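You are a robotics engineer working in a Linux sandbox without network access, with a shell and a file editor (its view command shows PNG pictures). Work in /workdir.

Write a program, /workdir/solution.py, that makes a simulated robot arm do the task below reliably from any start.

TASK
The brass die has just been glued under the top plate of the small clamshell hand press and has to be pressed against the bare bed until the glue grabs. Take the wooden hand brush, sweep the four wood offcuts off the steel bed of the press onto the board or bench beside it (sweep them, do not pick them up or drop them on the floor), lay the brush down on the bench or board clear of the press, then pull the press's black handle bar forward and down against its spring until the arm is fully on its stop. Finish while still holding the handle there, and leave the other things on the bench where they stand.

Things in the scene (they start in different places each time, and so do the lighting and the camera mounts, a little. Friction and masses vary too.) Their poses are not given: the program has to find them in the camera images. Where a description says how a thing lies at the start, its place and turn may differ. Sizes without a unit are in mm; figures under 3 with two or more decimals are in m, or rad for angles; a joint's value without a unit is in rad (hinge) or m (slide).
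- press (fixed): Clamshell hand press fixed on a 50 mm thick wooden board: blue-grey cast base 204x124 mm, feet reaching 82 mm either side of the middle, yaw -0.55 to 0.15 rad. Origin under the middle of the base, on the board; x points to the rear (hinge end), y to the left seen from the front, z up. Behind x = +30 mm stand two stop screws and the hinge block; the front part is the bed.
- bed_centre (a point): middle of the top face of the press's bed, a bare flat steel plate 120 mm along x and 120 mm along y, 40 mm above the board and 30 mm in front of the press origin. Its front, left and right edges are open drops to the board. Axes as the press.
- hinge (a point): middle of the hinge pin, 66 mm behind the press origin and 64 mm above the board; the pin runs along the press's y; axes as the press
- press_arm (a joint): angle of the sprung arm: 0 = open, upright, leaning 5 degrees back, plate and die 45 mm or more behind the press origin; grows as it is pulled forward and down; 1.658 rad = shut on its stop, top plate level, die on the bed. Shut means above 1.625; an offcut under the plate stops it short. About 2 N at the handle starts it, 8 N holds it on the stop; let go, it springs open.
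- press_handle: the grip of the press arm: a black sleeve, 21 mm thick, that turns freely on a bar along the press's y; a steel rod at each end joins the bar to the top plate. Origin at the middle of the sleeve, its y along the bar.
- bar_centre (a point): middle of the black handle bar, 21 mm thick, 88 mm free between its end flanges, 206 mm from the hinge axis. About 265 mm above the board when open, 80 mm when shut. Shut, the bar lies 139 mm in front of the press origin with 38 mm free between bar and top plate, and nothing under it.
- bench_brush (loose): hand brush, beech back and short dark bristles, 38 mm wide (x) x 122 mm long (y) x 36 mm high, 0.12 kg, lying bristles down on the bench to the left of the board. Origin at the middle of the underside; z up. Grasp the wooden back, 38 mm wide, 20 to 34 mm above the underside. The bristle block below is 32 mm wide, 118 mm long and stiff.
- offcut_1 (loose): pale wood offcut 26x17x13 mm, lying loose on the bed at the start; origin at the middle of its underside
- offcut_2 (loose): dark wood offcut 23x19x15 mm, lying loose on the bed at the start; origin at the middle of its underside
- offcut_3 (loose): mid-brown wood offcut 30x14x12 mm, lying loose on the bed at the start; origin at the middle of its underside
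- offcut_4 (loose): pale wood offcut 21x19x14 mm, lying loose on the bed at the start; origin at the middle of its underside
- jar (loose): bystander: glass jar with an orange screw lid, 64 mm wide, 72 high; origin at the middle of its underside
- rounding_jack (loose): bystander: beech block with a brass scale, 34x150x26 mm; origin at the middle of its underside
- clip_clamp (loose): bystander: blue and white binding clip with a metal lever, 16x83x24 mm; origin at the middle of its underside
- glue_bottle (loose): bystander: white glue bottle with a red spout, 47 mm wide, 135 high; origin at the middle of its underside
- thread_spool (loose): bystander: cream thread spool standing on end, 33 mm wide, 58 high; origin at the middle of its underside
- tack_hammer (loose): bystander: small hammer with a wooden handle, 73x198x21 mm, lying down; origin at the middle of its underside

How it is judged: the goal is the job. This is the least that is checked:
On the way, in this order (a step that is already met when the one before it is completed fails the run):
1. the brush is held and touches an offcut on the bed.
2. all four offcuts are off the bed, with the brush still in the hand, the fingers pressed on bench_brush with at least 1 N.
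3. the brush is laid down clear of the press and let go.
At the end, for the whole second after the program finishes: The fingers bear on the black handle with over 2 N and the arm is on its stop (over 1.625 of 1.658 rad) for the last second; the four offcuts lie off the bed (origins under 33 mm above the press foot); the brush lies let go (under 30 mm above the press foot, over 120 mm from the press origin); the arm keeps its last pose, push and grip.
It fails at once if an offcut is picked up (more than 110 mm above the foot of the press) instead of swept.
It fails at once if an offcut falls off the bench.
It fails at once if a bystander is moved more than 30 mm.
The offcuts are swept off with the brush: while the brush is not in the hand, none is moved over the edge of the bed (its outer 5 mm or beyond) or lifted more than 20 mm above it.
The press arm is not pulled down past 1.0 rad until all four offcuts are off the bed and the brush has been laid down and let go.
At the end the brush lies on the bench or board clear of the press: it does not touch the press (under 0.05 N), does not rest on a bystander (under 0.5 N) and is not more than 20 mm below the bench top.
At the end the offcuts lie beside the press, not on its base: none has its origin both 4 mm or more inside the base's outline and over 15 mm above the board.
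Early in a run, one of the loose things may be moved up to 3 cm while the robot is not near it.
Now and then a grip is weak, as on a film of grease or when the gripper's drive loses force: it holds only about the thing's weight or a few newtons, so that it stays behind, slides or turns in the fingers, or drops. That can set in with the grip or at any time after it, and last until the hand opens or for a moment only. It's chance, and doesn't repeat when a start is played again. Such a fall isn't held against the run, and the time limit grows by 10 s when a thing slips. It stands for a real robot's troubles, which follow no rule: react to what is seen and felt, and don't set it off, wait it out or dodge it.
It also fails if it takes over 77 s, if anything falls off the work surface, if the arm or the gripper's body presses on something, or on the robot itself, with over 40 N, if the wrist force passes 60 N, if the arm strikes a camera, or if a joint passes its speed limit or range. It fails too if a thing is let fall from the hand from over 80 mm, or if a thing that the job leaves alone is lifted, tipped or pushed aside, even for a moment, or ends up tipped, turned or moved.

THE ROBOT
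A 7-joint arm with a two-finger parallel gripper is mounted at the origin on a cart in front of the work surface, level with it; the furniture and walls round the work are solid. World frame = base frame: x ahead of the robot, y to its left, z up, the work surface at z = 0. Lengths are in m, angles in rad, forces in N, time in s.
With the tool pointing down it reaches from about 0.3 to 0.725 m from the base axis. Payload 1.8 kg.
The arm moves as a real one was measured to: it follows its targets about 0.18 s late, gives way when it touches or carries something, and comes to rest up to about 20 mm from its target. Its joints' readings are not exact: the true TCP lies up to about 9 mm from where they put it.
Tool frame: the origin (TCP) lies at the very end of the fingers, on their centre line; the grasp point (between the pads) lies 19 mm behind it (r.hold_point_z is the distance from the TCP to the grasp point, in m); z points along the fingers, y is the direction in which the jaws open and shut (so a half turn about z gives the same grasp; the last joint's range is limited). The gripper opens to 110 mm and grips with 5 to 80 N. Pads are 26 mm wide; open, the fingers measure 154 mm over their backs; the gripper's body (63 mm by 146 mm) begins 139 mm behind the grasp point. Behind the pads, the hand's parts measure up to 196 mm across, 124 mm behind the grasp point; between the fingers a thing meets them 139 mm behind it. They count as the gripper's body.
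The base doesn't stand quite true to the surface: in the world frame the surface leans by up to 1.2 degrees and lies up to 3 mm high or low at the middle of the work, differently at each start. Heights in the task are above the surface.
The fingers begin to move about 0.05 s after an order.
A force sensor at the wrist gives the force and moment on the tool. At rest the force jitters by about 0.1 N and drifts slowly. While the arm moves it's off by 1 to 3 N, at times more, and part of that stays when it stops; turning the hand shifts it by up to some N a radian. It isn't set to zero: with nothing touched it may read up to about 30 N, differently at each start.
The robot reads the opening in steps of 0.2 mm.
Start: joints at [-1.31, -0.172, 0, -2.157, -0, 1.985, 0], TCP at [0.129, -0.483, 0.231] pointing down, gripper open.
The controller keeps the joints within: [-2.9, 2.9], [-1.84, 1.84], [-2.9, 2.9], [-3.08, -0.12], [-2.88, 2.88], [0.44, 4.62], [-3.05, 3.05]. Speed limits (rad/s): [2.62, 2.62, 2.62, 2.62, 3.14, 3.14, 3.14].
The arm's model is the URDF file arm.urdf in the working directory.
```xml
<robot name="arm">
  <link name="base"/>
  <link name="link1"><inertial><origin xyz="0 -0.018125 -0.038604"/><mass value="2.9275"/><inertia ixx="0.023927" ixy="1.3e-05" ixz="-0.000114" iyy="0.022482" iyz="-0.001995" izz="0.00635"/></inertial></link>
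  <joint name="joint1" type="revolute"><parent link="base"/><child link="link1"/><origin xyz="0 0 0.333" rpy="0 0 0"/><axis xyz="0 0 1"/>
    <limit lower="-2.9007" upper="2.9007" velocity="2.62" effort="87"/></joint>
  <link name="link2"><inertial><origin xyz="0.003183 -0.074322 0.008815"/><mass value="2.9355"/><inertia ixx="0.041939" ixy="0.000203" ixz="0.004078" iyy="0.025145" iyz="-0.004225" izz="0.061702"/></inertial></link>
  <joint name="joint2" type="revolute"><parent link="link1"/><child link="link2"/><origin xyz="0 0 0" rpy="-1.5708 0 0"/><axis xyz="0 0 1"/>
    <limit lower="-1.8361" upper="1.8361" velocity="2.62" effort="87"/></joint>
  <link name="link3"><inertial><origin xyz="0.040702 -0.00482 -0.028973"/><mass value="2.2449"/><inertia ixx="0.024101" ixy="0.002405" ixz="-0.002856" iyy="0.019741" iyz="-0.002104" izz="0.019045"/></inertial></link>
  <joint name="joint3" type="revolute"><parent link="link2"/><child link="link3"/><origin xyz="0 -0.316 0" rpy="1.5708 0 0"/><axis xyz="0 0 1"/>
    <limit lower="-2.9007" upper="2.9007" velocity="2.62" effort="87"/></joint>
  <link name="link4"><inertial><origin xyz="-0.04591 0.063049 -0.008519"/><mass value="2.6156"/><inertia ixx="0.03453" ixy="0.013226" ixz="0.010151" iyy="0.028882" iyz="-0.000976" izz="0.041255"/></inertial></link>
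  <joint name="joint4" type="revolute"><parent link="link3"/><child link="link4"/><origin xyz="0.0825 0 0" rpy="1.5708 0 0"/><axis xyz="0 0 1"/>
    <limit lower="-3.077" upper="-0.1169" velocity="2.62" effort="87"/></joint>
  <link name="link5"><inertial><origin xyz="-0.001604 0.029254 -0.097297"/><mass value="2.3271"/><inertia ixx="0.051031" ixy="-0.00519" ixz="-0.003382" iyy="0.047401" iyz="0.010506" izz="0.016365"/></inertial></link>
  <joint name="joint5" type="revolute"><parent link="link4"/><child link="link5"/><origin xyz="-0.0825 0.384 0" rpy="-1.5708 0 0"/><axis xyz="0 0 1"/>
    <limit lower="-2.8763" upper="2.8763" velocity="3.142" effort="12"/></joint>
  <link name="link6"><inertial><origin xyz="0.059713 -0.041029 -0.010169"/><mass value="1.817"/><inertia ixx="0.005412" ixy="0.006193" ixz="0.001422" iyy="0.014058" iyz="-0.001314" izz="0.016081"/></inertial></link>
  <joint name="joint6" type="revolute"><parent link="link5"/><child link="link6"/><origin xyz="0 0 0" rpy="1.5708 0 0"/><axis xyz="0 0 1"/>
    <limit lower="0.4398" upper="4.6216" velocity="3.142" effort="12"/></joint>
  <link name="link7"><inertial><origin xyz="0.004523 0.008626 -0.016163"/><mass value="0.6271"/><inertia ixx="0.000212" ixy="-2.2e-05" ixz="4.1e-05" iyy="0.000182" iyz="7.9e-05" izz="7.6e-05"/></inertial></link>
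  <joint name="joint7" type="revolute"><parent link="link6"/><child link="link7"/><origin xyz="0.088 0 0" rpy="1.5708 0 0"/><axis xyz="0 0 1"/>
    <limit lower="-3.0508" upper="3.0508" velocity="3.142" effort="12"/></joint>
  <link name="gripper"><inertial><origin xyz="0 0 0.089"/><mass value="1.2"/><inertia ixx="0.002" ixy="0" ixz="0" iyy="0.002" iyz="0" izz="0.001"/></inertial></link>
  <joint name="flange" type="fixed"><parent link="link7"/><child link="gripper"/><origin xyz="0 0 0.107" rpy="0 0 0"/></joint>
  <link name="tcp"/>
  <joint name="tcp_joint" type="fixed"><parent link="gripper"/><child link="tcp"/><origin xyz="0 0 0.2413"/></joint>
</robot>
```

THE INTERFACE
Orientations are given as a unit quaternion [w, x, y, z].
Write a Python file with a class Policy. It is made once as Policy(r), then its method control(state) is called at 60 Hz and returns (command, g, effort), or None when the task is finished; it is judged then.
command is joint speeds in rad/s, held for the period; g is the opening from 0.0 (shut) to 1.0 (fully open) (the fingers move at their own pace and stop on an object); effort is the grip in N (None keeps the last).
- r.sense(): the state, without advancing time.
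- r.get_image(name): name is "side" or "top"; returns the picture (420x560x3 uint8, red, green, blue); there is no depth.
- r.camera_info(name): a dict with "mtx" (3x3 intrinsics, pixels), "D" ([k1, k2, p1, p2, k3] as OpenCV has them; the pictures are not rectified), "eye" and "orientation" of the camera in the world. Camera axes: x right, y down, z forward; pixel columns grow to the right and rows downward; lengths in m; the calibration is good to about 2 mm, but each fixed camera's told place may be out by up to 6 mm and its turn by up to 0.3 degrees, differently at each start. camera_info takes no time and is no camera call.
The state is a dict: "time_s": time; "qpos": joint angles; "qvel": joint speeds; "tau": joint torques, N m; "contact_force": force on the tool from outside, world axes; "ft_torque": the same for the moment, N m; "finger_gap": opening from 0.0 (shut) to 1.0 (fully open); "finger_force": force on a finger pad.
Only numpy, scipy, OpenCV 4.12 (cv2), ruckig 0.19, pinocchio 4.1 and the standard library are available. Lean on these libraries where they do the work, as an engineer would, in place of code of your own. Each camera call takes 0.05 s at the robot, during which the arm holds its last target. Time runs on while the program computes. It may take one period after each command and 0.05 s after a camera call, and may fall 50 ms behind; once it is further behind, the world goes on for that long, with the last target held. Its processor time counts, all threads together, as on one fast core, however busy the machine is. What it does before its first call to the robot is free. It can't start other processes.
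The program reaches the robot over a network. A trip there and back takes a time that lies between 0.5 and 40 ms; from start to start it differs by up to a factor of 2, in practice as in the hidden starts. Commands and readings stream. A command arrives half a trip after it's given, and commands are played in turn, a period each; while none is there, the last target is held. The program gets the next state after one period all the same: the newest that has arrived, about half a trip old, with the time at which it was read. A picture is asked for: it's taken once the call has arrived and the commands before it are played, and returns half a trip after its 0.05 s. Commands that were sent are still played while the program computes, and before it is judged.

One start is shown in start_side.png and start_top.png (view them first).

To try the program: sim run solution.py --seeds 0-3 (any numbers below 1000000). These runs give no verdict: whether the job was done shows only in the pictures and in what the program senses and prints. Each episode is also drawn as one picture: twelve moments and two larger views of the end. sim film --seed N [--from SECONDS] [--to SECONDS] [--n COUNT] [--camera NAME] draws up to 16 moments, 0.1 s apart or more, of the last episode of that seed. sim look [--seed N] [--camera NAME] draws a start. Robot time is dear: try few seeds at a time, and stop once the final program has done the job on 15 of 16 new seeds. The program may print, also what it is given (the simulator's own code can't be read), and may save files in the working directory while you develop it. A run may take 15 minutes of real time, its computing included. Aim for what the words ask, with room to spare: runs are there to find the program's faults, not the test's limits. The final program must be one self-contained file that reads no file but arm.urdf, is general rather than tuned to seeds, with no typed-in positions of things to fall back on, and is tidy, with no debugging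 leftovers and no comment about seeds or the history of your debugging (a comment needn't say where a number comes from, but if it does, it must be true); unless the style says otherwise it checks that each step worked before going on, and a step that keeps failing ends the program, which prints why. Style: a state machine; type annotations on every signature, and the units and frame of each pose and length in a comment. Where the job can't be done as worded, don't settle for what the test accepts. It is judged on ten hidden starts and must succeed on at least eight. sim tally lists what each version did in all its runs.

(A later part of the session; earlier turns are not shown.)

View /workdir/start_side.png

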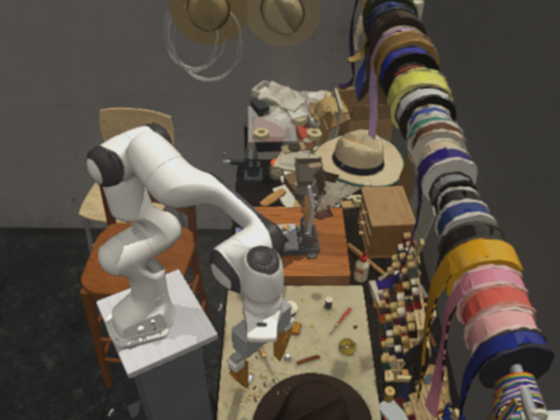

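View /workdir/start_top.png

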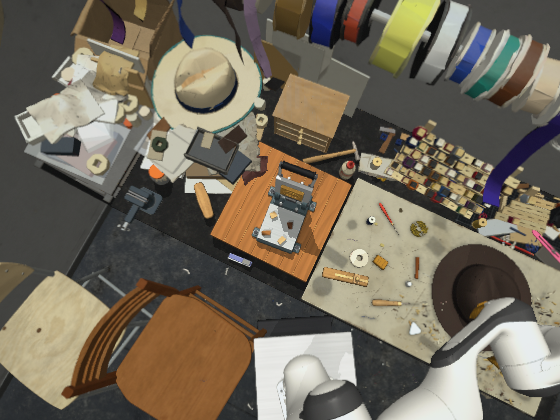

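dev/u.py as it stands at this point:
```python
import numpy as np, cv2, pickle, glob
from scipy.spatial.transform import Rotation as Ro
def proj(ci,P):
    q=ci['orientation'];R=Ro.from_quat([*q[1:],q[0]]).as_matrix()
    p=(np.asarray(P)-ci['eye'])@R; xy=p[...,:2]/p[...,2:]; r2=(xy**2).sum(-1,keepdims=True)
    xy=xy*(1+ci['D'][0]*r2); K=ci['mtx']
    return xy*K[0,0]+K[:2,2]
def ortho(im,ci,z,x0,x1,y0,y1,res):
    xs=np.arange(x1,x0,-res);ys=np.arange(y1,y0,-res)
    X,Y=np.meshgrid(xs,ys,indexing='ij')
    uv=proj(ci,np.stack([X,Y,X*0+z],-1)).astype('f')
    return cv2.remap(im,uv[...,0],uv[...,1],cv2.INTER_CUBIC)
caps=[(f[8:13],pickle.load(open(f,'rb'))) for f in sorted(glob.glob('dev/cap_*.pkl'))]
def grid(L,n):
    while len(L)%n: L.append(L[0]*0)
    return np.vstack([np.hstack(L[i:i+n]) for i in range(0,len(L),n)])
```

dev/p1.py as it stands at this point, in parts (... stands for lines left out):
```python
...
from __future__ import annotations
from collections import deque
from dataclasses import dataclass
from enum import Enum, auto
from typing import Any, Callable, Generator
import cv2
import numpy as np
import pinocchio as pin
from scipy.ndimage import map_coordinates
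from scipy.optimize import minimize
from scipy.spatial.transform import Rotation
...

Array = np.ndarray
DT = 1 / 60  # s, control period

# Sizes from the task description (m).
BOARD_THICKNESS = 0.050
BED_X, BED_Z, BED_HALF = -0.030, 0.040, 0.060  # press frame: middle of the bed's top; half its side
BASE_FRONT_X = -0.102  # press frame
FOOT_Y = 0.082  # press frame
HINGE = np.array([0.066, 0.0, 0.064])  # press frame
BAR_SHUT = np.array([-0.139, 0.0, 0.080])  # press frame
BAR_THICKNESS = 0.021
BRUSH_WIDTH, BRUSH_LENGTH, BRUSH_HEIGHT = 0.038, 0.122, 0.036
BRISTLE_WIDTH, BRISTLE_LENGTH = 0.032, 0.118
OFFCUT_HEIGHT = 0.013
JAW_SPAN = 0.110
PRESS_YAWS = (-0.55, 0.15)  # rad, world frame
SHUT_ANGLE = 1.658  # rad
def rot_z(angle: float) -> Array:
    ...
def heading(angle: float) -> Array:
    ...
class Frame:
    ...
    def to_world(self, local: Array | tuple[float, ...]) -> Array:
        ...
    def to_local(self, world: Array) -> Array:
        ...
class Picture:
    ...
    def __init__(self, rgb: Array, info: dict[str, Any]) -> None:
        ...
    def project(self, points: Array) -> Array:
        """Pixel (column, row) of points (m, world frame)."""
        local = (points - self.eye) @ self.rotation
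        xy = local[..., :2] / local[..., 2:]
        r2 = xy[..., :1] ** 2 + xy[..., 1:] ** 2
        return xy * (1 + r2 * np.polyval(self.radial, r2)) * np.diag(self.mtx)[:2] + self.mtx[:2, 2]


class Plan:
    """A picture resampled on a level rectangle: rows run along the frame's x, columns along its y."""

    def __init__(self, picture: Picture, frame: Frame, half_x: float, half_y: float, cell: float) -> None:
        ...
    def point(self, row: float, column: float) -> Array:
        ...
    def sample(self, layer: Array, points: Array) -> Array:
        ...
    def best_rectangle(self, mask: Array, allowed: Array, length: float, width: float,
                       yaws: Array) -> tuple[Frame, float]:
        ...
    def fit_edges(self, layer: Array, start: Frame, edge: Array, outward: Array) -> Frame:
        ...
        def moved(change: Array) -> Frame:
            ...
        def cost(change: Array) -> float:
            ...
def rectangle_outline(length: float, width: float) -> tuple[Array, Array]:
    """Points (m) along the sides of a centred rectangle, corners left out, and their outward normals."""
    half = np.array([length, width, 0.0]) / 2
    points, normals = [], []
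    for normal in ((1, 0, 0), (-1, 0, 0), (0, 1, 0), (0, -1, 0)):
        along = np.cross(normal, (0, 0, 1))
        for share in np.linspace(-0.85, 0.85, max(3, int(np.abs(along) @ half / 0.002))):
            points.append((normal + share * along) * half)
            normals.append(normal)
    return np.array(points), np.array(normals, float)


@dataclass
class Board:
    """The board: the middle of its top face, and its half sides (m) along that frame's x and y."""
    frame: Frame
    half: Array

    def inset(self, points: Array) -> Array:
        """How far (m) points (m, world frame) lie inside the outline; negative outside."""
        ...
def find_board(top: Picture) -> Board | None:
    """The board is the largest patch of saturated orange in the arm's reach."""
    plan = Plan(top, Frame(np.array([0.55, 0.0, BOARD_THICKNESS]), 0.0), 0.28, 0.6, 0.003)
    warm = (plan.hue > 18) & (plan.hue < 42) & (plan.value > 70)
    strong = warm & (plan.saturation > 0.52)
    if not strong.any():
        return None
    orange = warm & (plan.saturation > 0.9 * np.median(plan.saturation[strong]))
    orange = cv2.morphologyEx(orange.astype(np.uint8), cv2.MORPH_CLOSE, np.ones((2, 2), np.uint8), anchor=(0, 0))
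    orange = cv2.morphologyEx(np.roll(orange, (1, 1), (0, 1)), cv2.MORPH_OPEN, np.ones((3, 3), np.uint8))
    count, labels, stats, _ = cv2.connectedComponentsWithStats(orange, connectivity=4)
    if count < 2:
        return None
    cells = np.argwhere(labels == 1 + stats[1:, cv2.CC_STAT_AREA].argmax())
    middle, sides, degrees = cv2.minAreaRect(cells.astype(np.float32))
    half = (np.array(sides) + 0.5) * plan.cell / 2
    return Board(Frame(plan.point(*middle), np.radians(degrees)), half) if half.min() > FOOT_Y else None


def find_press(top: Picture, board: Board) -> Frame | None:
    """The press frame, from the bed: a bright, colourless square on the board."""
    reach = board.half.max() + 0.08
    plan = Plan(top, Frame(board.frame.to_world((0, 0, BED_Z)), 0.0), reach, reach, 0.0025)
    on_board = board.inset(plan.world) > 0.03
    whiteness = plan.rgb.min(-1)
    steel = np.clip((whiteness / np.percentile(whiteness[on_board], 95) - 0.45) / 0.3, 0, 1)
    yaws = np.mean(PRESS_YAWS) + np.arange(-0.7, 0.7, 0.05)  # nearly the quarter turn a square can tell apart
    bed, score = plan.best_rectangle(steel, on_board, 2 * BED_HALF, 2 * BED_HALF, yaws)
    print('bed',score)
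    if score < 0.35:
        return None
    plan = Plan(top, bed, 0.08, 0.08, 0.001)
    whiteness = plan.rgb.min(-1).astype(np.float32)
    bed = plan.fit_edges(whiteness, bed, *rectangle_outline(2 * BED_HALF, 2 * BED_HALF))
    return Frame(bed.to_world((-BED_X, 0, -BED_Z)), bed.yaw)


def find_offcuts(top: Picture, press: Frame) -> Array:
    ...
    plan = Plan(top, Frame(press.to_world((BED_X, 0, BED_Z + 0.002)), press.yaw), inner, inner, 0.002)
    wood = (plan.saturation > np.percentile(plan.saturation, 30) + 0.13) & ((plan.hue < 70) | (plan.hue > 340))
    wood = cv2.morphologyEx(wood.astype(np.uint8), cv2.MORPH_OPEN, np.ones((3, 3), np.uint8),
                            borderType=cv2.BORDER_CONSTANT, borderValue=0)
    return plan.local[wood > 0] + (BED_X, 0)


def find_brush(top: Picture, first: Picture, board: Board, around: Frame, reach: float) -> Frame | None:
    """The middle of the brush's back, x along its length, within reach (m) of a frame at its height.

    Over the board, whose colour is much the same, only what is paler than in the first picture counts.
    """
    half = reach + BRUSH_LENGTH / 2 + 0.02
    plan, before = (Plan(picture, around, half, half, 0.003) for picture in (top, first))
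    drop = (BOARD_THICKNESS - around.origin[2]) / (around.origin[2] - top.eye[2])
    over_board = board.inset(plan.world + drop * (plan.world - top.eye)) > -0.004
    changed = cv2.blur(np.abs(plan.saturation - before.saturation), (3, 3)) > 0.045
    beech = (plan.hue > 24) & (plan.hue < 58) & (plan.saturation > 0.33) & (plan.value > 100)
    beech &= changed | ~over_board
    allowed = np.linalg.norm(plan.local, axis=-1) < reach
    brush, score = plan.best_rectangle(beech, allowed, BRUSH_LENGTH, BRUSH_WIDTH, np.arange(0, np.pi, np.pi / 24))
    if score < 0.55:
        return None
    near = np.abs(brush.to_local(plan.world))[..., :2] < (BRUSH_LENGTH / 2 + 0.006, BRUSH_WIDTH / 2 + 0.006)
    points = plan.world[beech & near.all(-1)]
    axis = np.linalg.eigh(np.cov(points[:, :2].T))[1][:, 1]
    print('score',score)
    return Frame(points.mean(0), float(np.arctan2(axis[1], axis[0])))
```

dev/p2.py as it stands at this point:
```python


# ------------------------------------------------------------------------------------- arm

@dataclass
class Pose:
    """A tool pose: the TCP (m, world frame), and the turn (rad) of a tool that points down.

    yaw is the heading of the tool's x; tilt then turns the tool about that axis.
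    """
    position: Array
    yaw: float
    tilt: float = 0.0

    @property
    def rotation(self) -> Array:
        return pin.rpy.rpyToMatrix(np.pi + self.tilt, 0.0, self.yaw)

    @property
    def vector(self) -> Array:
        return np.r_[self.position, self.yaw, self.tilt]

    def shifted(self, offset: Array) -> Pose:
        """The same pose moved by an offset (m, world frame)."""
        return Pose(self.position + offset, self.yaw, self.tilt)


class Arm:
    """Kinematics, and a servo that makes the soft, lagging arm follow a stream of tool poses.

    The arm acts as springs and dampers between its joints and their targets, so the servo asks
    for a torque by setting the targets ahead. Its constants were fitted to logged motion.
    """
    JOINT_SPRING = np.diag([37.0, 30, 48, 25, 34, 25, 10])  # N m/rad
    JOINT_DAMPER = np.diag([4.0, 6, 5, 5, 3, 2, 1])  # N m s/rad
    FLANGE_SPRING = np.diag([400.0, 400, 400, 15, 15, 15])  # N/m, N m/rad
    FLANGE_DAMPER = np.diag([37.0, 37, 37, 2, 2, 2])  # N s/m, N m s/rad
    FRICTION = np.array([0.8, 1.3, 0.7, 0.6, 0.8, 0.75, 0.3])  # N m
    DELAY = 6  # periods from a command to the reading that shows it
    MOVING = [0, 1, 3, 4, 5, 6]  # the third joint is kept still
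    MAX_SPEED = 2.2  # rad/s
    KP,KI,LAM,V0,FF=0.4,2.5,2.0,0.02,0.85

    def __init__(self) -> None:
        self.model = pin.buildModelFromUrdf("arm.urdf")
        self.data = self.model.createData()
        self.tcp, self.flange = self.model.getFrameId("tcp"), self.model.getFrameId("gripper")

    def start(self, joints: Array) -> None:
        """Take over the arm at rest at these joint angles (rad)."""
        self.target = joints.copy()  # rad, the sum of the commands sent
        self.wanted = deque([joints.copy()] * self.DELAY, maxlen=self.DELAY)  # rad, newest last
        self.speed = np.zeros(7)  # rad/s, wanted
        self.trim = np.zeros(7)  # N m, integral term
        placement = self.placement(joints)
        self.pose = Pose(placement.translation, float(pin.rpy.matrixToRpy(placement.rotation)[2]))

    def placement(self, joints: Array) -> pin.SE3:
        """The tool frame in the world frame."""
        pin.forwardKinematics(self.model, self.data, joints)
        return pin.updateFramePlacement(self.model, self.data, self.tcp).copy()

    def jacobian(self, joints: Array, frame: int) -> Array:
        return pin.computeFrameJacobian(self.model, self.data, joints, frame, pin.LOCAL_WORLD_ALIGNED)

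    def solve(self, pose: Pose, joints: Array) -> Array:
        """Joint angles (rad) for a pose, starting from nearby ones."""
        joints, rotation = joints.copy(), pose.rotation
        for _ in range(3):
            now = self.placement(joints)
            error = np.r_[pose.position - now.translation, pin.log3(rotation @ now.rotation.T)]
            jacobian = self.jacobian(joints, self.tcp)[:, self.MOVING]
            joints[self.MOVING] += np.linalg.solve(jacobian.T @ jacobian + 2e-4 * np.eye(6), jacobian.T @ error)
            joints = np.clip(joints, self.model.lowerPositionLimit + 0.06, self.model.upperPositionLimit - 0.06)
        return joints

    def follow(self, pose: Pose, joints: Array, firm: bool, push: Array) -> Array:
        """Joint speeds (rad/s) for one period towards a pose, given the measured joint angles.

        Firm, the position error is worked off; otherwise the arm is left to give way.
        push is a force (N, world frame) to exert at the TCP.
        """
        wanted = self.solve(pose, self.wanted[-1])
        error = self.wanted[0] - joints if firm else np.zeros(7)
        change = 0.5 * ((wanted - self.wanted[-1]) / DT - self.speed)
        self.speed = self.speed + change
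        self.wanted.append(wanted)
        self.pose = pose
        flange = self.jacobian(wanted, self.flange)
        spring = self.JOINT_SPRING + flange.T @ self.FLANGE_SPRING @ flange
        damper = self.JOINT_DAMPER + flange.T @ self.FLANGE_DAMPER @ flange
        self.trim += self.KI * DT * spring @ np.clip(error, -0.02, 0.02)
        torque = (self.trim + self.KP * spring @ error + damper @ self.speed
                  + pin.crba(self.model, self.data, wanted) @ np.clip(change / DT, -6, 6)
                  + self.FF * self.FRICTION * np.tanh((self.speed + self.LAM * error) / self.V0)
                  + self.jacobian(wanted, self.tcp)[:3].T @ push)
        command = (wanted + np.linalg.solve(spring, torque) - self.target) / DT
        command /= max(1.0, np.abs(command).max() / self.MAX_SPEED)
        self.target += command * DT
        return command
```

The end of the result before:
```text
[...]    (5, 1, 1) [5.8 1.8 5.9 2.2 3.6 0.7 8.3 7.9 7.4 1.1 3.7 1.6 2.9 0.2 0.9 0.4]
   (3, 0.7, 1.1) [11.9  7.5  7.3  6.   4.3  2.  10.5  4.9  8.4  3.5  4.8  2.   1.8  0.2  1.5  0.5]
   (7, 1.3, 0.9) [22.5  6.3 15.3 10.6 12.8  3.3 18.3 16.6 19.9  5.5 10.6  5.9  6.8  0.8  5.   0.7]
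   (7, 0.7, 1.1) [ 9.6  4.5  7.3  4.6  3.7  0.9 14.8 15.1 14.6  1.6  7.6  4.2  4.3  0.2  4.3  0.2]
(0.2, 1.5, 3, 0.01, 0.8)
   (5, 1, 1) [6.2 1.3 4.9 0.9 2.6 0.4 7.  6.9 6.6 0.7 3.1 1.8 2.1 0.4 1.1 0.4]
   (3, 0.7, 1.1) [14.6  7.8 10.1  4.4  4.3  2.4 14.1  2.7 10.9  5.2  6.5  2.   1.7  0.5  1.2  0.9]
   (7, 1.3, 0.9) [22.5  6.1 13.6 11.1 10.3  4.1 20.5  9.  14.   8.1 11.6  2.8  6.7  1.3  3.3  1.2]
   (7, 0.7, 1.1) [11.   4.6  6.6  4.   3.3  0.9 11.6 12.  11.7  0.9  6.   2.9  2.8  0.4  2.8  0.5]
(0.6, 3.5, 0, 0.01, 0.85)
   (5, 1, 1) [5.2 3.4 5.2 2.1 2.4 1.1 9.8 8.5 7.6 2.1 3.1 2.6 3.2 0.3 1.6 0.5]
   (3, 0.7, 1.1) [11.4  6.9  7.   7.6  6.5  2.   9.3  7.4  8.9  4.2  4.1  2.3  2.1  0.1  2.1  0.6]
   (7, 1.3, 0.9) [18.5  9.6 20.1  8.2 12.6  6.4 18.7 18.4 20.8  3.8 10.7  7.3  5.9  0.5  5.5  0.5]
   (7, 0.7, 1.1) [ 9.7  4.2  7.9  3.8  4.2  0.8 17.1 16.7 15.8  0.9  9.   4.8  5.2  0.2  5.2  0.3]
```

```bash
cd /workdir; python3 - <<'E'
s=open('dev/p1.py').read()
s=s.replace("    print('bed',score)\n","").replace("BASE_FRONT_X = -0.102  # press frame\n","")
s=s.replace('''    """The board: the middle of its top face, and its half sides (m) along that frame's x and y."""''','''    """The board: the middle of its top face (y to its left), and its half sides (m) along x and y."""''')
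s=s.replace('''    return Board(Frame(plan.point(*middle), np.radians(degrees)), half) if half.min() > FOOT_Y else None
''','''    quarters = round((np.radians(degrees) - np.mean(PRESS_YAWS)) / (np.pi / 2))
    frame = Frame(plan.point(*middle), np.radians(degrees) - quarters * np.pi / 2)
    return Board(frame, np.roll(half, quarters)) if half.min() > FOOT_Y else None
''')
s=s[:s.index('def find_brush')]+'''def find_brush(top: Picture, first: Picture, board: Board, around: Array) -> Frame | None:
    """The middle of the brush's back, x along its length, near a point (m, world frame) and at its height.

    Except to the left of the board there is other wood of much the same colour,
    so there only what has changed since the first picture counts.
    """
    reach = 0.16  # m
    half = reach + BRUSH_LENGTH / 2 + 0.02
    plan, before = (Plan(picture, Frame(around, 0.0), half, half, 0.003) for picture in (top, first))
    seen_on_board = board.frame.to_local(top.along_ray(plan.world, BOARD_THICKNESS))
    changed = cv2.blur(np.abs(plan.saturation - before.saturation), (3, 3)) > 0.045
    beech = (plan.hue > 24) & (plan.hue < 58) & (plan.saturation > 0.33) & (plan.value > 65)
    beech &= changed | (seen_on_board[..., 1] > board.half[1] + 0.004)
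    allowed = np.linalg.norm(plan.local, axis=-1) < reach
    brush, score = plan.best_rectangle(beech, allowed, BRUSH_LENGTH, BRUSH_WIDTH, np.arange(0, np.pi, np.pi / 24))
    if score < 0.6:
        return None
    near = np.abs(brush.to_local(plan.world))[..., :2] < (BRUSH_LENGTH / 2 + 0.006, BRUSH_WIDTH / 2 + 0.006)
    points = plan.world[beech & near.all(-1)]
    axis = np.linalg.eigh(np.cov(points[:, :2].T))[1][:, 1]
    return Frame(points.mean(0), float(np.arctan2(axis[1], axis[0])))
'''
s=s.replace('''self.mtx[:2, 2]

''','''self.mtx[:2, 2]

    def along_ray(self, points: Array, height: float) -> Array:
        """Where the lines of sight through points (m, world frame) cross a height (m)."""
        return self.eye + (points - self.eye) * (height - self.eye[2]) / (points[..., 2:] - self.eye[2])

''',1)
open('dev/p1.py','w').write(s)
s=open('dev/p2.py').read()
s=s.replace("    KP,KI,LAM,V0,FF=0.4,2.5,2.0,0.02,0.85\n","    GAIN, INTEGRAL_GAIN = 0.6, 1.8  # shares of the arm's own stiffness; the second per s\n")
s=s.replace("self.KI","self.INTEGRAL_GAIN").replace("self.KP","self.GAIN").replace("self.FF","0.8").replace("self.LAM","2.0").replace("self.V0","0.015")
s=s.replace('''    def placement(''','''    def restart(self, position: Array, trim: Array) -> None:
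        """Stop wanting to be anywhere but at this TCP position (m, world frame), with an earlier trim (N m)."""
        self.pose = Pose(position, self.pose.yaw, self.pose.tilt)
        self.wanted.extend([self.solve(self.pose, self.wanted[-1])] * self.DELAY)
        self.speed, self.trim = np.zeros(7), trim.copy()

    def placement(''')
s=s.replace('''        command = (wanted + np.linalg.solve(spring, torque) - self.target) / DT
''','''        goal = np.clip(wanted + np.linalg.solve(spring, torque),
                       self.model.lowerPositionLimit + 0.02, self.model.upperPositionLimit - 0.02)
        command = (goal - self.target) / DT
''')
open('dev/p2.py','w').write(s)
E
cat > dev/p3.py <<'E'


# ------------------------------------------------------------------------------------ task

UP = np.array([0.0, 0.0, 1.0])
BRUSH_BACK = 0.033  # m above the brush's underside: the outline the top camera sees
GRASP_HEIGHT = 0.013  # m, TCP above the brush's underside: the finger ends pass over the offcuts
FINGER_THICKNESS = 0.014  # m, allowance for a finger near its end
CARRY_Z = 0.135  # m, world frame: TCP height at which the held brush clears the offcuts on the bed
LOOK_Z = 0.22  # m, world frame: TCP height for pictures and for travel with an empty hand
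SWEEP_CLEARANCE = 0.003  # m, bristles above the bed
BRUSH_GRIP, HANDLE_GRIP = 60.0, 80.0  # N
HANDLE_TILT = 0.45  # rad: the hand leans towards the robot to reach the open handle
SPRING_FORCE = (2.0, 8.0)  # N at the handle, open and shut
HOLD_FORCE = 22.0  # N on the handle at the stop


class State(Enum):
    SURVEY = auto()
    FEEL_BOARD = auto()
    LOOK = auto()
    GRASP_BRUSH = auto()
    SWEEP = auto()
    LAY_BRUSH = auto()
    RECOVER_BRUSH = auto()
    GRASP_HANDLE = auto()
    PULL = auto()
    HOLD = auto()
    RELEASE_HANDLE = auto()
    DONE = auto()


class GiveUp(Exception):
    """The job cannot be finished."""


class GripFailed(Exception):
    """The held thing has slipped, or the grip has gone slack."""


type Steps[T] = Generator[Array, None, T]  # yields joint speeds (rad/s), one per period


def ease(share: float | Array) -> Array:
    """Minimum-jerk progress from 0 to 1."""
    share = np.clip(share, 0.0, 1.0)
    return share ** 3 * (10 - 15 * share + 6 * share ** 2)


def at_height(position: Array, height: float) -> Array:
    """A position (m, world frame) with another z (m)."""
    return np.r_[position[:2], height]


def azimuth(position: Array) -> float:
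    """Heading (rad) of a position (m, world frame) from the robot's base."""
    return float(np.arctan2(position[1], position[0]))


def nearest_half_turn(yaw: float, reference: float) -> float:
    """Of yaw + k half turns, the one nearest the reference (rad)."""
    return reference + (yaw - reference + np.pi / 2) % np.pi - np.pi / 2


class Policy:
    """A state machine. Each state is a generator of joint speeds that returns the next state."""
    MAX_VISITS = 5  # per state; LOOK, the hub, gets twice as many

    # Found by SURVEY.
    first: Picture
    board: Board
    press: Frame
    side: float  # 1 to sweep to the left of the press, -1 to the right
    # Kept up to date by LOOK.
    brush: Frame  # middle of the brush's back
    offcuts: Array  # m, press frame: points (x, y) covered by wood on the bed

    def __init__(self, r: Any) -> None:
        self.robot = r
        self.arm = Arm()
        self.sensed: dict[str, Any] = {}
        self.forces: deque[Array] = deque(maxlen=15)  # N, world frame, newest last
        self.opening, self.effort = JAW_SPAN, BRUSH_GRIP  # m, N
        self.held: tuple[float, float] | None = None  # gap (m) and pad force (N) of the grip being watched
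        self.board_touch = np.zeros(3)  # m, world frame: TCP reading with the finger ends on the board
        self.slope = np.zeros(3)  # rise of a level surface in the arm's readings, per m of x and y
        self.brush_hint = np.zeros(3)  # m, world frame: where to search for the brush
        self.rest: Pose | None = None  # finger ends on the bench where the brush is to be laid
        self.hang = GRASP_HEIGHT  # m, TCP above the underside of the held brush
        self.laid = False
        self.missed_grasps = 0
        self.sweep_trim = np.zeros(3)  # m, press frame: learnt from blocked strokes
        self.press_angle = 0.0  # rad, where the hand is on the handle's arc
        self.force_zero = np.zeros(3)  # N, world frame: wrist reading before the handle is gripped
        self.steps = self.run()

    def control(self, state: dict[str, Any]) -> tuple[Array, float, float] | None:
        self.sensed = state
        self.forces.append(np.asarray(state["contact_force"]))
        command = next(self.steps, None)
        return None if command is None else (command, self.opening / JAW_SPAN, self.effort)

    def run(self) -> Steps[None]:
        handlers: dict[State, Callable[[], Steps[State]]] = {
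            State.SURVEY: self.survey, State.FEEL_BOARD: self.feel_board, State.LOOK: self.look,
            State.GRASP_BRUSH: self.grasp_brush, State.SWEEP: self.sweep, State.LAY_BRUSH: self.lay_brush,
            State.RECOVER_BRUSH: self.recover_brush, State.GRASP_HANDLE: self.grasp_handle,
            State.PULL: self.pull, State.HOLD: self.hold, State.RELEASE_HANDLE: self.release_handle,
        }
        self.arm.start(np.asarray(self.sensed["qpos"]))
        visits = dict.fromkeys(State, 0)
        state = State.SURVEY
        while state is not State.DONE:
            visits[state] += 1
            try:
                if visits[state] > self.MAX_VISITS * (2 if state is State.LOOK else 1):
                    raise GiveUp("this step keeps having to be repeated")
                self.report(state.name)
                state = yield from handlers[state]()
            except GripFailed as trouble:
                self.report(str(trouble))
                self.held = None
                state = State.RELEASE_HANDLE if state in (State.PULL, State.HOLD) else State.RECOVER_BRUSH
            except GiveUp as reason:
                self.report(f"giving up in {state.name}: {reason}")
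                return
        self.report("done: the press is held shut")

    # ---- senses

    def report(self, text: str) -> None:
        print(f"{self.sensed['time_s']:5.1f} s  {text}")

    @property
    def tcp(self) -> Array:
        """Measured TCP position (m, world frame)."""
        return self.arm.placement(np.asarray(self.sensed["qpos"])).translation

    @property
    def gap(self) -> float:
        """Jaw opening (m)."""
        return self.sensed["finger_gap"] * JAW_SPAN

    def force(self, periods: int = 3) -> Array:
        """Wrist force (N, world frame, not zeroed), averaged over the last periods."""
        return np.mean(list(self.forces)[-periods:], axis=0)

    def picture(self) -> Picture:
        return Picture(self.robot.get_image("top"), self.robot.camera_info("top"))

    def on_press(self, local: Array | tuple[float, ...]) -> Array:
        """A point (m, press frame) in the world frame, its height corrected by what the fingers felt."""
        point = self.press.to_world(local)
        return point + UP * (self.board_touch[2] - BOARD_THICKNESS + self.slope @ (point - self.board_touch))

    # ---- motions

    def step(self, pose: Pose, firm: bool = True, push: Array | None = None) -> Steps[None]:
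        """One period towards a pose, watching the grip. push is a force (N, world frame) to exert."""
        yield self.arm.follow(pose, np.asarray(self.sensed["qpos"]), firm, np.zeros(3) if push is None else push)
        if self.held is not None:
            gap, pad_force = self.held
            if abs(self.gap - gap) > 0.004 or self.sensed["finger_force"] < 0.25 * pad_force:
                raise GripFailed(f"grip failed: gap {self.gap * 1000:.1f} mm, pads {self.sensed['finger_force']:.1f} N")

    def wait(self, seconds: float, firm: bool = True) -> Steps[None]:
        for _ in range(round(seconds / DT)):
            yield from self.step(self.arm.pose, firm)

    def settle(self, tolerance: float = 0.002) -> Steps[None]:
        """Wait, a second at most, until the TCP has stayed within a tolerance (m) of its goal."""
        calm = 0
        for _ in range(60):
            yield from self.step(self.arm.pose)
            calm = calm + 1 if np.linalg.norm(self.tcp - self.arm.pose.position) < tolerance else 0
            if calm >= 8:
                return

    def move(self, *poses: Pose, speed: float = 0.3) -> Steps[None]:
        """Pass through poses on straight legs with rounded corners; speed (m/s) is a long leg's mean."""
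        start = self.arm.pose.vector
        legs = np.diff([start] + [pose.vector for pose in poses], axis=0)
        lengths = np.linalg.norm(legs[:, :3], axis=1)
        durations = np.max([np.sqrt(lengths * 1.5 / speed), lengths / speed, np.abs(legs[:, 3:]).max(1) / 1.0], axis=0)
        durations = np.maximum(durations, 0.3)
        overlaps = 0.3 * np.minimum(durations[:-1], durations[1:])
        begins = np.r_[0.0, np.cumsum(durations[:-1] - overlaps)]
        for time in np.arange(DT, begins[-1] + durations[-1] + DT, DT):
            vector = start + ease((time - begins) / durations) @ legs
            yield from self.step(Pose(vector[:3], *vector[3:]))

    def guarded(self, goal: Array, speed: float, limit: float = 5.0) -> Steps[bool]:
        """Go straight to a position (m, world frame) at a speed (m/s); True if stopped by a force over limit (N)."""
        start, zero = self.arm.pose, self.force(8)
        way = goal - start.position
        cruise, ramp = np.linalg.norm(way) / speed, 0.25  # s
        trims = deque([self.arm.trim.copy()], maxlen=20)
        share = 0.0
        for time in np.arange(DT / 2, cruise + ramp + Arm.DELAY * DT, DT):
            share += (np.clip(time / ramp, 0, 1) - np.clip((time - cruise) / ramp, 0, 1)) * DT / cruise
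            yield from self.step(start.shifted(way * min(share, 1.0)))
            trims.append(self.arm.trim.copy())
            if (zero - self.force()) @ way > limit * np.linalg.norm(way):
                self.arm.restart(self.tcp, trims[0])
                return True
        return False

    def touch_down(self, lowest: float) -> Steps[Array | None]:
        """Lower the hand until it bears on something: the TCP there (m, world frame), or None at z = lowest."""
        touched = yield from self.guarded(at_height(self.arm.pose.position, lowest), 0.045, limit=6.0)
        return self.tcp if touched else None

    def close_jaws(self, width: float, effort: float) -> Steps[bool]:
        """Grip with an effort (N); True, and the grip is watched, if a thing of about this width (m) is held."""
        self.opening, self.effort = 0.0, effort
        gaps: deque[float] = deque(maxlen=15)
        for _ in range(90):
            yield from self.step(self.arm.pose, firm=False)
            gaps.append(self.gap)
            if len(gaps) == gaps.maxlen and np.ptp(gaps) < 0.0005:
                break
        if abs(self.gap - width) > 0.009 or self.sensed["finger_force"] < 0.2 * effort:
            self.report(f"bad grip: gap {self.gap * 1000:.1f} mm, pads {self.sensed['finger_force']:.1f} N")
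            return False
        self.held = (self.gap, self.sensed["finger_force"])
        return True

    def open_jaws(self, opening: float) -> Steps[None]:
        """Let go, opening to a width (m)."""
        self.held, self.opening = None, opening
        for _ in range(45):
            yield from self.step(self.arm.pose, firm=False)
            if self.gap > opening - 0.003:
                return

    # ---- states: finding things

    def survey(self) -> Steps[State]:
        """Find the board and the press, and pick the side of the bed to sweep towards."""
        yield from self.wait(0.05)
        self.first = self.picture()
        board = find_board(self.first)
        press = None if board is None else find_press(self.first, board)
        if board is None or press is None:
            self.report("the press is not to be seen")
            return State.SURVEY
        self.board, self.press = board, press
        self.brush_hint = board.frame.to_world((-board.half[0] / 2, board.half[1] + 0.1, 0.0))
        brush = find_brush(self.first, self.first, board, at_height(self.brush_hint, BRUSH_BACK))
        if brush is None:
            self.report("the brush is not to be seen")
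            return State.SURVEY
        self.brush, self.brush_hint = brush, brush.origin
        # Away from the brush's side unless the offcuts would have too little board to land on.
        right, left = (board.inset(press.to_world([(BED_X + x, side * 0.115, 0) for x in (-0.05, 0.05)])).min()
                       for side in (-1, 1))
        self.side = 1.0 if right < 0.02 and left > right else -1.0
        return State.FEEL_BOARD

    def feel_board(self) -> Steps[State]:
        """Touch the board beside the bed: heights from the joints alone are not good enough to sweep by."""
        spot = self.press.to_world((BED_X + 0.01, self.side * (BED_HALF + 0.045), 0.0))
        self.opening = 0.0
        above = Pose(at_height(spot, LOOK_Z - 0.04), self.press.yaw)
        detour = [Pose(self.press.to_world((-0.08, 0.0, LOOK_Z - BOARD_THICKNESS)), self.press.yaw)]
        yield from self.move(*detour[:self.side > 0], above, Pose(spot + 0.025 * UP, self.press.yaw), speed=0.4)
        yield from self.settle(0.005)
        touch = yield from self.touch_down(BOARD_THICKNESS - 0.025)
        yield from self.move(above)
        if touch is None or abs(touch[2] - BOARD_THICKNESS) > 0.018:
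            self.report("the board was not felt where it should be")
            return State.FEEL_BOARD
        self.board_touch = touch
        return State.LOOK

    def look(self) -> Steps[State]:
        """From where the arm hides neither, see where the brush lies and what is on the bed; decide what is next."""
        bearing = max(azimuth(self.brush_hint) + 0.2, azimuth(self.press.to_world((BED_X, 0, 0))) + 0.6)
        yaw = nearest_half_turn(self.brush.yaw, self.press.yaw)
        self.opening = BRUSH_WIDTH + 0.04
        route = [Pose(0.56 * heading(bearing) + LOOK_Z * UP, yaw)]
        if self.press.to_local(self.tcp)[1] < 0:  # keep well in front of the raised press arm
            route.insert(0, Pose(at_height(self.press.to_world((-0.08, 0.0, 0.0)), LOOK_Z), self.arm.pose.yaw))
        yield from self.move(*route, speed=0.4)
        yield from self.wait(0.25)
        top = self.picture()
        self.offcuts = find_offcuts(top, self.press)
        brush = find_brush(top, self.first, self.board, at_height(self.brush_hint, BRUSH_BACK))
        if brush is None:
            self.report("the brush is not to be seen")
            self.brush_hint = self.brush_hint + 0.5 * (self.brush.origin - self.brush_hint)
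            return State.LOOK
        self.brush = Frame(self.place_on_support(top, brush.origin), brush.yaw)
        self.brush_hint = self.brush.origin
        clear = self.board.inset(self.brush.origin) < 0 and self.brush.origin[2] < BOARD_THICKNESS
        return State.GRASP_HANDLE if self.laid and clear and not len(self.offcuts) else State.GRASP_BRUSH

    def place_on_support(self, top: Picture, seen: Array) -> Array:
        """The brush's back (m, world frame) on the line of sight through a point: over bed, board or bench."""
        on_bed = top.along_ray(seen, BOARD_THICKNESS + BED_Z + BRUSH_BACK)
        if np.abs(self.press.to_local(on_bed)[:2] - (BED_X, 0)).max() < BED_HALF:
            return on_bed
        on_board = top.along_ray(seen, BOARD_THICKNESS + BRUSH_BACK)
        return on_board if self.board.inset(on_board) > 0 else seen

    # ---- states: the brush

    def plan_grasp(self) -> tuple[Array, float]:
        """Where (m, world frame) to straddle the brush, and how wide (m), with neither finger on an obstacle."""
        on_bench = self.brush.origin[2] < BOARD_THICKNESS
        faces = []  # m, brush frame: y of the two pads
        for sign in (-1, 1):
            flank = self.brush.to_world([(x, sign * (BRUSH_WIDTH / 2 + y), 0) for y in np.arange(0, 0.06, 0.002)
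                                         for x in (-0.015, 0.015)]).reshape(-1, 2, 3)
            blocked = self.board.inset(flank) > 0 if on_bench else self.beside_press(flank)
            room = 0.002 * np.argmax(np.r_[blocked.any(1), True])
            faces.append(sign * (BRUSH_WIDTH / 2 + np.clip((room - FINGER_THICKNESS) / 2, 0.004, 0.022)))
        search = (0.0, 0.006, -0.006, 0.012, -0.012)[self.missed_grasps % 5]
        return self.brush.to_world((0, np.mean(faces) + search, 0)), faces[1] - faces[0]

    def beside_press(self, points: Array) -> Array:
        """Which points (m, world frame) are within the press's base and lower than a brush on its bed."""
        inside = (np.abs(self.press.to_local(points)[..., :2]) < BASE_HALF).all(-1)
        return inside & (points[..., 2] < BOARD_THICKNESS + BED_Z)

    def grasp_brush(self) -> Steps[State]:
        """Straddle the brush, feel for what it lies on, rise to the height of its back and grip."""
        spot, self.opening = self.plan_grasp()
        support = self.brush.origin[2] - BRUSH_BACK
        yaw = nearest_half_turn(self.brush.yaw, self.press.yaw)
        hover = Pose(at_height(spot, max(support + BRUSH_HEIGHT, BOARD_THICKNESS) + 0.022), yaw)
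        yield from self.move(Pose(at_height(spot, max(hover.position[2] + 0.02, CARRY_Z)), yaw), hover)
        yield from self.settle(0.003)
        touch = yield from self.touch_down(support - 0.022)
        if touch is None or touch[2] > support + 0.021:
            return (yield from self.abandon_grasp("the fingers did not get down beside the brush"))
        yield from self.move(Pose(at_height(spot, touch[2] + GRASP_HEIGHT), yaw))
        yield from self.settle(0.0015)
        if not (yield from self.close_jaws(BRUSH_WIDTH, BRUSH_GRIP)):
            return (yield from self.abandon_grasp("the brush is not in the fingers"))
        self.hang, self.laid, self.missed_grasps = self.tcp[2] - touch[2], False, 0
        if self.rest is None:
            self.learn_bench(Pose(touch, yaw))
        return State.SWEEP if len(self.offcuts) else State.LAY_BRUSH

    def abandon_grasp(self, reason: str) -> Steps[State]:
        self.report(reason)
        self.missed_grasps += 1
        yield from self.open_jaws(max(self.opening, BRUSH_WIDTH + 0.016))
        yield from self.move(Pose(at_height(self.arm.pose.position, LOOK_Z - 0.04), self.arm.pose.yaw))
        return State.LOOK

    def learn_bench(self, touch: Pose) -> None:
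        """Use the first touch of the bench for the slope of the work, and as the place to lay the brush."""
        span = at_height(touch.position - self.board_touch, 0.0)
        rise = touch.position[2] - (self.board_touch[2] - BOARD_THICKNESS)
        self.slope = np.clip(rise / np.linalg.norm(span), -0.03, 0.03) * span / np.linalg.norm(span)
        outline = Frame(touch.position, touch.yaw).to_world(rectangle_outline(BRUSH_LENGTH, BRUSH_WIDTH + 0.03)[0])
        shortfall = max(0.0, 0.025 + self.board.inset(outline).max())
        self.rest = touch.shifted(shortfall * heading(self.board.frame.yaw + np.pi / 2))

    def brush_pose(self, x: float, y: float, z: float) -> Pose:
        """The pose that holds the brush along the press's x with its underside at a point (m, press frame)."""
        return Pose(self.on_press((x, y, z + self.hang)), self.press.yaw)

    def carry_route(self, y: float) -> list[Pose]:
        """Up, then over the press's left edge to y (m, press frame), so as to pass in front of the press arm."""
        now = self.arm.pose
        height = max(CARRY_Z, self.brush_pose(BED_X, 0.0, BED_Z + 0.03).position[2])
        stops = [y] if self.press.to_local(now.position)[1] < FOOT_Y or y > 0.05 else [FOOT_Y, y]
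        return [Pose(at_height(now.position, height), now.yaw)] + [
            Pose(at_height(self.press.to_world((BED_X - 0.012, stop, 0)), height), self.press.yaw) for stop in stops]

    def sweep(self) -> Steps[State]:
        """One stroke across the bed, the brush's length covering the offcuts and clearing the stop screws."""
        middle = (self.offcuts[:, 0].min() + self.offcuts[:, 0].max()) / 2
        x = float(np.clip(middle - 0.002, BED_X - 0.016, BED_X - 0.005))
        begin = self.side * ((self.side * self.offcuts[:, 1]).min() - BRISTLE_WIDTH / 2 - 0.018)
        end = self.side * (BED_HALF + 0.025)
        yield from self.move(*self.carry_route(begin), speed=0.25)
        for _ in range(3):
            ahead, _, lift = self.sweep_trim
            z = BED_Z + SWEEP_CLEARANCE + lift
            yield from self.move(self.brush_pose(x + ahead, begin, z), speed=0.08)
            yield from self.settle(0.001)
            if not (yield from self.guarded(self.brush_pose(x + ahead, end, z).position, 0.1, limit=7.0)):
                break
            stuck = self.press.to_local(self.tcp)[1]
            at_edge = self.side * stuck < -BED_HALF - 0.004
            self.report("the brush caught on " + ("the edge of the bed" if at_edge else "something on the bed"))
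            self.sweep_trim += (0, 0, 0.003) if at_edge else (-0.005, 0, 0.001)
            begin = stuck - self.side * 0.015
        return State.LAY_BRUSH

    def lay_brush(self) -> Steps[State]:
        """Set the brush down on the bench where it was taken from, and let go once it bears."""
        assert self.rest is not None
        rest, now = self.rest, self.arm.pose
        route = [Pose(at_height(now.position, CARRY_Z), now.yaw)]
        if self.press.to_local(now.position)[1] < FOOT_Y + 0.03:
            route = self.carry_route(FOOT_Y)
        over = Pose(at_height(rest.position, CARRY_Z - 0.02), rest.yaw)
        yield from self.move(*route, over, rest.shifted((self.hang + 0.06) * UP), speed=0.25)
        yield from self.settle(0.005)
        touch = yield from self.touch_down(rest.position[2] - 0.01)
        if touch is None:
            raise GiveUp("no bench under the brush")
        yield from self.open_jaws(BRUSH_WIDTH + 0.018)
        self.laid, self.brush_hint = touch[2] < rest.position[2] + self.hang + 0.02, touch
        self.brush = Frame(touch, rest.yaw)
        yield from self.move(over)
        return State.LOOK

    def recover_brush(self) -> Steps[State]:
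        """After a slip: set the brush down if it is still between the fingers, else go and find it."""
        yield from self.move(self.arm.pose.shifted(self.arm.speed[0] * 0 * UP))
        self.brush_hint = self.tcp
        if self.gap > BRUSH_WIDTH / 2:
            return State.LAY_BRUSH
        yield from self.move(Pose(at_height(self.arm.pose.position, LOOK_Z - 0.04), self.arm.pose.yaw))
        return State.LOOK

    # ---- states: the handle

    def handle_pose(self, angle: float, standoff: float = 0.0) -> Pose:
        """The pose that holds the bar at a press angle (rad), or stands off from it (m) along the fingers."""
        bar = HINGE + pin.rpy.rpyToMatrix(0.0, SHUT_ANGLE - angle, 0.0) @ (BAR_SHUT - HINGE)
        tilt = -HANDLE_TILT * (1 - float(ease(angle / SHUT_ANGLE)))
        pose = Pose(self.on_press(bar), self.press.yaw + np.pi / 2, tilt)
        return pose.shifted((self.robot.hold_point_z - 0.002 - standoff) * pose.rotation[:, 2])

    def pull_direction(self, angle: float) -> Array:
        """The way (unit vector, world frame) the bar moves as the press shuts, at a press angle (rad)."""
        radial = pin.rpy.rpyToMatrix(0.0, SHUT_ANGLE - angle, 0.0) @ (BAR_SHUT - HINGE)
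        return rot_z(self.press.yaw) @ np.cross(radial, (0, 1, 0)) / np.linalg.norm(radial)

    def swing(self, angle: float, seconds: float, spring_share: float) -> Steps[None]:
        """Lead the bar along its arc to a press angle (rad), giving way to it and bearing a share of its spring."""
        start = self.press_angle
        for share in np.arange(DT, seconds + DT, DT) / seconds:
            self.press_angle = start + (angle - start) * float(ease(share))
            spring = np.interp(self.press_angle, (0, SHUT_ANGLE), SPRING_FORCE)
            push = spring_share * spring * self.pull_direction(self.press_angle)
            yield from self.step(self.handle_pose(self.press_angle), firm=False, push=push)

    def grasp_handle(self) -> Steps[State]:
        """Come down on the raised bar with a finger before it and a finger behind it, and grip."""
        self.opening, self.press_angle = 0.064, 0.0
        ready, grasp = self.handle_pose(0.0, standoff=0.05), self.handle_pose(0.015)
        route = [ready]
        if np.linalg.norm(self.tcp - ready.position) > 0.03:
            route.insert(0, Pose(self.on_press((0.0, 0.04, 0.33)), ready.yaw, ready.tilt))
        yield from self.move(*route, speed=0.35)
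        yield from self.settle(0.004)
        blocked = yield from self.guarded(grasp.position, 0.06, limit=6.0)
        if blocked and np.linalg.norm(self.tcp - grasp.position) > 0.008:
            self.report("the fingers did not get round the handle")
        else:
            yield from self.settle(0.003)
            self.force_zero = self.force(8)
            if (yield from self.close_jaws(BAR_THICKNESS, HANDLE_GRIP)):
                return State.PULL
        yield from self.open_jaws(0.064)
        yield from self.move(ready)
        return State.GRASP_HANDLE

    def pull(self) -> Steps[State]:
        """Swing the handle forward and down."""
        yield from self.swing(SHUT_ANGLE, 3.8, spring_share=1.0)
        return State.HOLD

    def hold(self) -> Steps[State]:
        """Lean on the handle. On the stop it stands still, at the right height, under far more than the spring."""
        pose, direction = self.handle_pose(SHUT_ANGLE), self.pull_direction(SHUT_ANGLE)
        push = SPRING_FORCE[1]
        depths: deque[float] = deque(maxlen=45)  # m past the shut position while bearing hard
        for _ in range(round(4.0 / DT)):
            yield from self.step(pose, firm=False, push=push * direction)
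            load = (self.force_zero - self.force()) @ direction
            push += DT * np.clip(3.0 * (HOLD_FORCE - load), -25, 25)
            depth = (self.tcp - pose.position) @ direction
            if depth > 0.02:
                raise GripFailed("the handle slides in the fingers")
            depths.append(depth)
            if load < 0.75 * HOLD_FORCE:
                depths.clear()
            elif len(depths) == depths.maxlen and np.ptp(depths) < 0.001 and depth > -0.012:
                return State.DONE
        self.report("the press arm does not come to rest on its stop")
        return State.RELEASE_HANDLE

    def release_handle(self) -> Steps[State]:
        """Guide the handle back up between loosened fingers, ready for a fresh grip."""
        caged = self.gap > BAR_THICKNESS / 2
        self.held = None
        if caged:
            self.opening = BAR_THICKNESS + 0.008
            yield from self.swing(0.0, 0.8 + 1.3 * self.press_angle, spring_share=0.0)
            yield from self.open_jaws(0.064)
            yield from self.move(self.handle_pose(0.0, standoff=0.05))
        else:
            yield from self.move(self.handle_pose(self.press_angle, standoff=0.08))
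        return State.GRASP_HANDLE
E
sed -i 's/^FOOT_Y = 0.082  # press frame/BASE_HALF, FOOT_Y = (0.102, 0.062), 0.082  # press frame: half sides of the base; reach of its feet/' dev/p1.py
cat > dev/dbg.py <<'E'

import pickle,os
_P=Policy
class Policy(_P):
    def __init__(s,r):
        super().__init__(r);s.log=[];s.ims=[];s.tag='';s.key='%05d'%int(r.camera_info('top')['eye'][0]*1e5);print('key',s.key)
    def report(s,t):
        if t.isupper(): s.tag=t
        super().report(t)
    def picture(s):
        p=super().picture();s.ims.append((s.tag,s.sensed['time_s'],p.rgb,s.robot.camera_info('top')));return p
    def control(s,st):
        c=super().control(st)
        s.log.append(dict(st,tag=s.tag,tcp=s.tcp,ref=s.arm.placement(s.arm.wanted[0]).translation))
        if c is None:
            side=(s.robot.get_image('side'),s.robot.camera_info('side'));s.picture()
            pickle.dump(dict(log=s.log,ims=s.ims,side=side,press=(s.press.origin,s.press.yaw),touch=s.board_touch,slope=s.slope,hang=s.hang,sd=s.side,fz=s.force_zero),open(f'dev/log_{s.key}.pkl','wb'))
            print('side',s.side,'touch',s.board_touch.round(4),'slope',s.slope.round(4),'hang %.4f'%s.hang,'depth',(s.tcp-s.handle_pose(SHUT_ANGLE).position).round(4),'F',(s.force()-s.force_zero).round(1),'gap %.4f'%s.gap,st['finger_force'])
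        return c
E
cat > dev/mk.sh <<'E'
cat dev/p1.py dev/p2.py dev/p3.py > solution.py; cat solution.py dev/dbg.py > dev/run.py
E
sh dev/mk.sh; python3 - <<'E'
import sys;sys.path.insert(0,'dev')
from u import *
k,d=caps[6]
L=[]
for z in (0.03,.07,.11,.15):
    L.append(np.vstack([ortho(*d[n],z,.55,.95,0.05,.55,.001)[...,::-1] for n in('top','side')]))
cv2.imwrite('dev/a.png',np.hstack(L))
E
sim run dev/run.py --seeds 0
```

View /workdir/dev/a.png

```text
seed 0: ran (32.75 s, 0.21 s of it while the program computed)
  peaks (forces smoothed over 0.04 s; joint_speed as a share of its limit): {'wrist_N': 22.02, 'joint_speed': 0.74}
  printed:
    key 28171
      0.0 s  SURVEY
      0.1 s  FEEL_BOARD
      3.9 s  LOOK
      5.7 s  GRASP_BRUSH
     10.0 s  SWEEP
     15.5 s  LAY_BRUSH
     20.6 s  LOOK
     21.7 s  GRASP_HANDLE
     26.2 s  PULL
     30.0 s  HOLD
     31.3 s  done: the press is held shut
    side -1.0 touch [ 0.4552 -0.0043  0.0546] slope [0.0044 0.013  0.    ] hang 0.0137 depth [ 0.0028 -0.0004 -0.0044] F [ 5.2  3.  21.1] gap 0.0169 80.00456236040918
seed 0 drawn, picture: /workdir/pics/film_20_0.png
1 run
```

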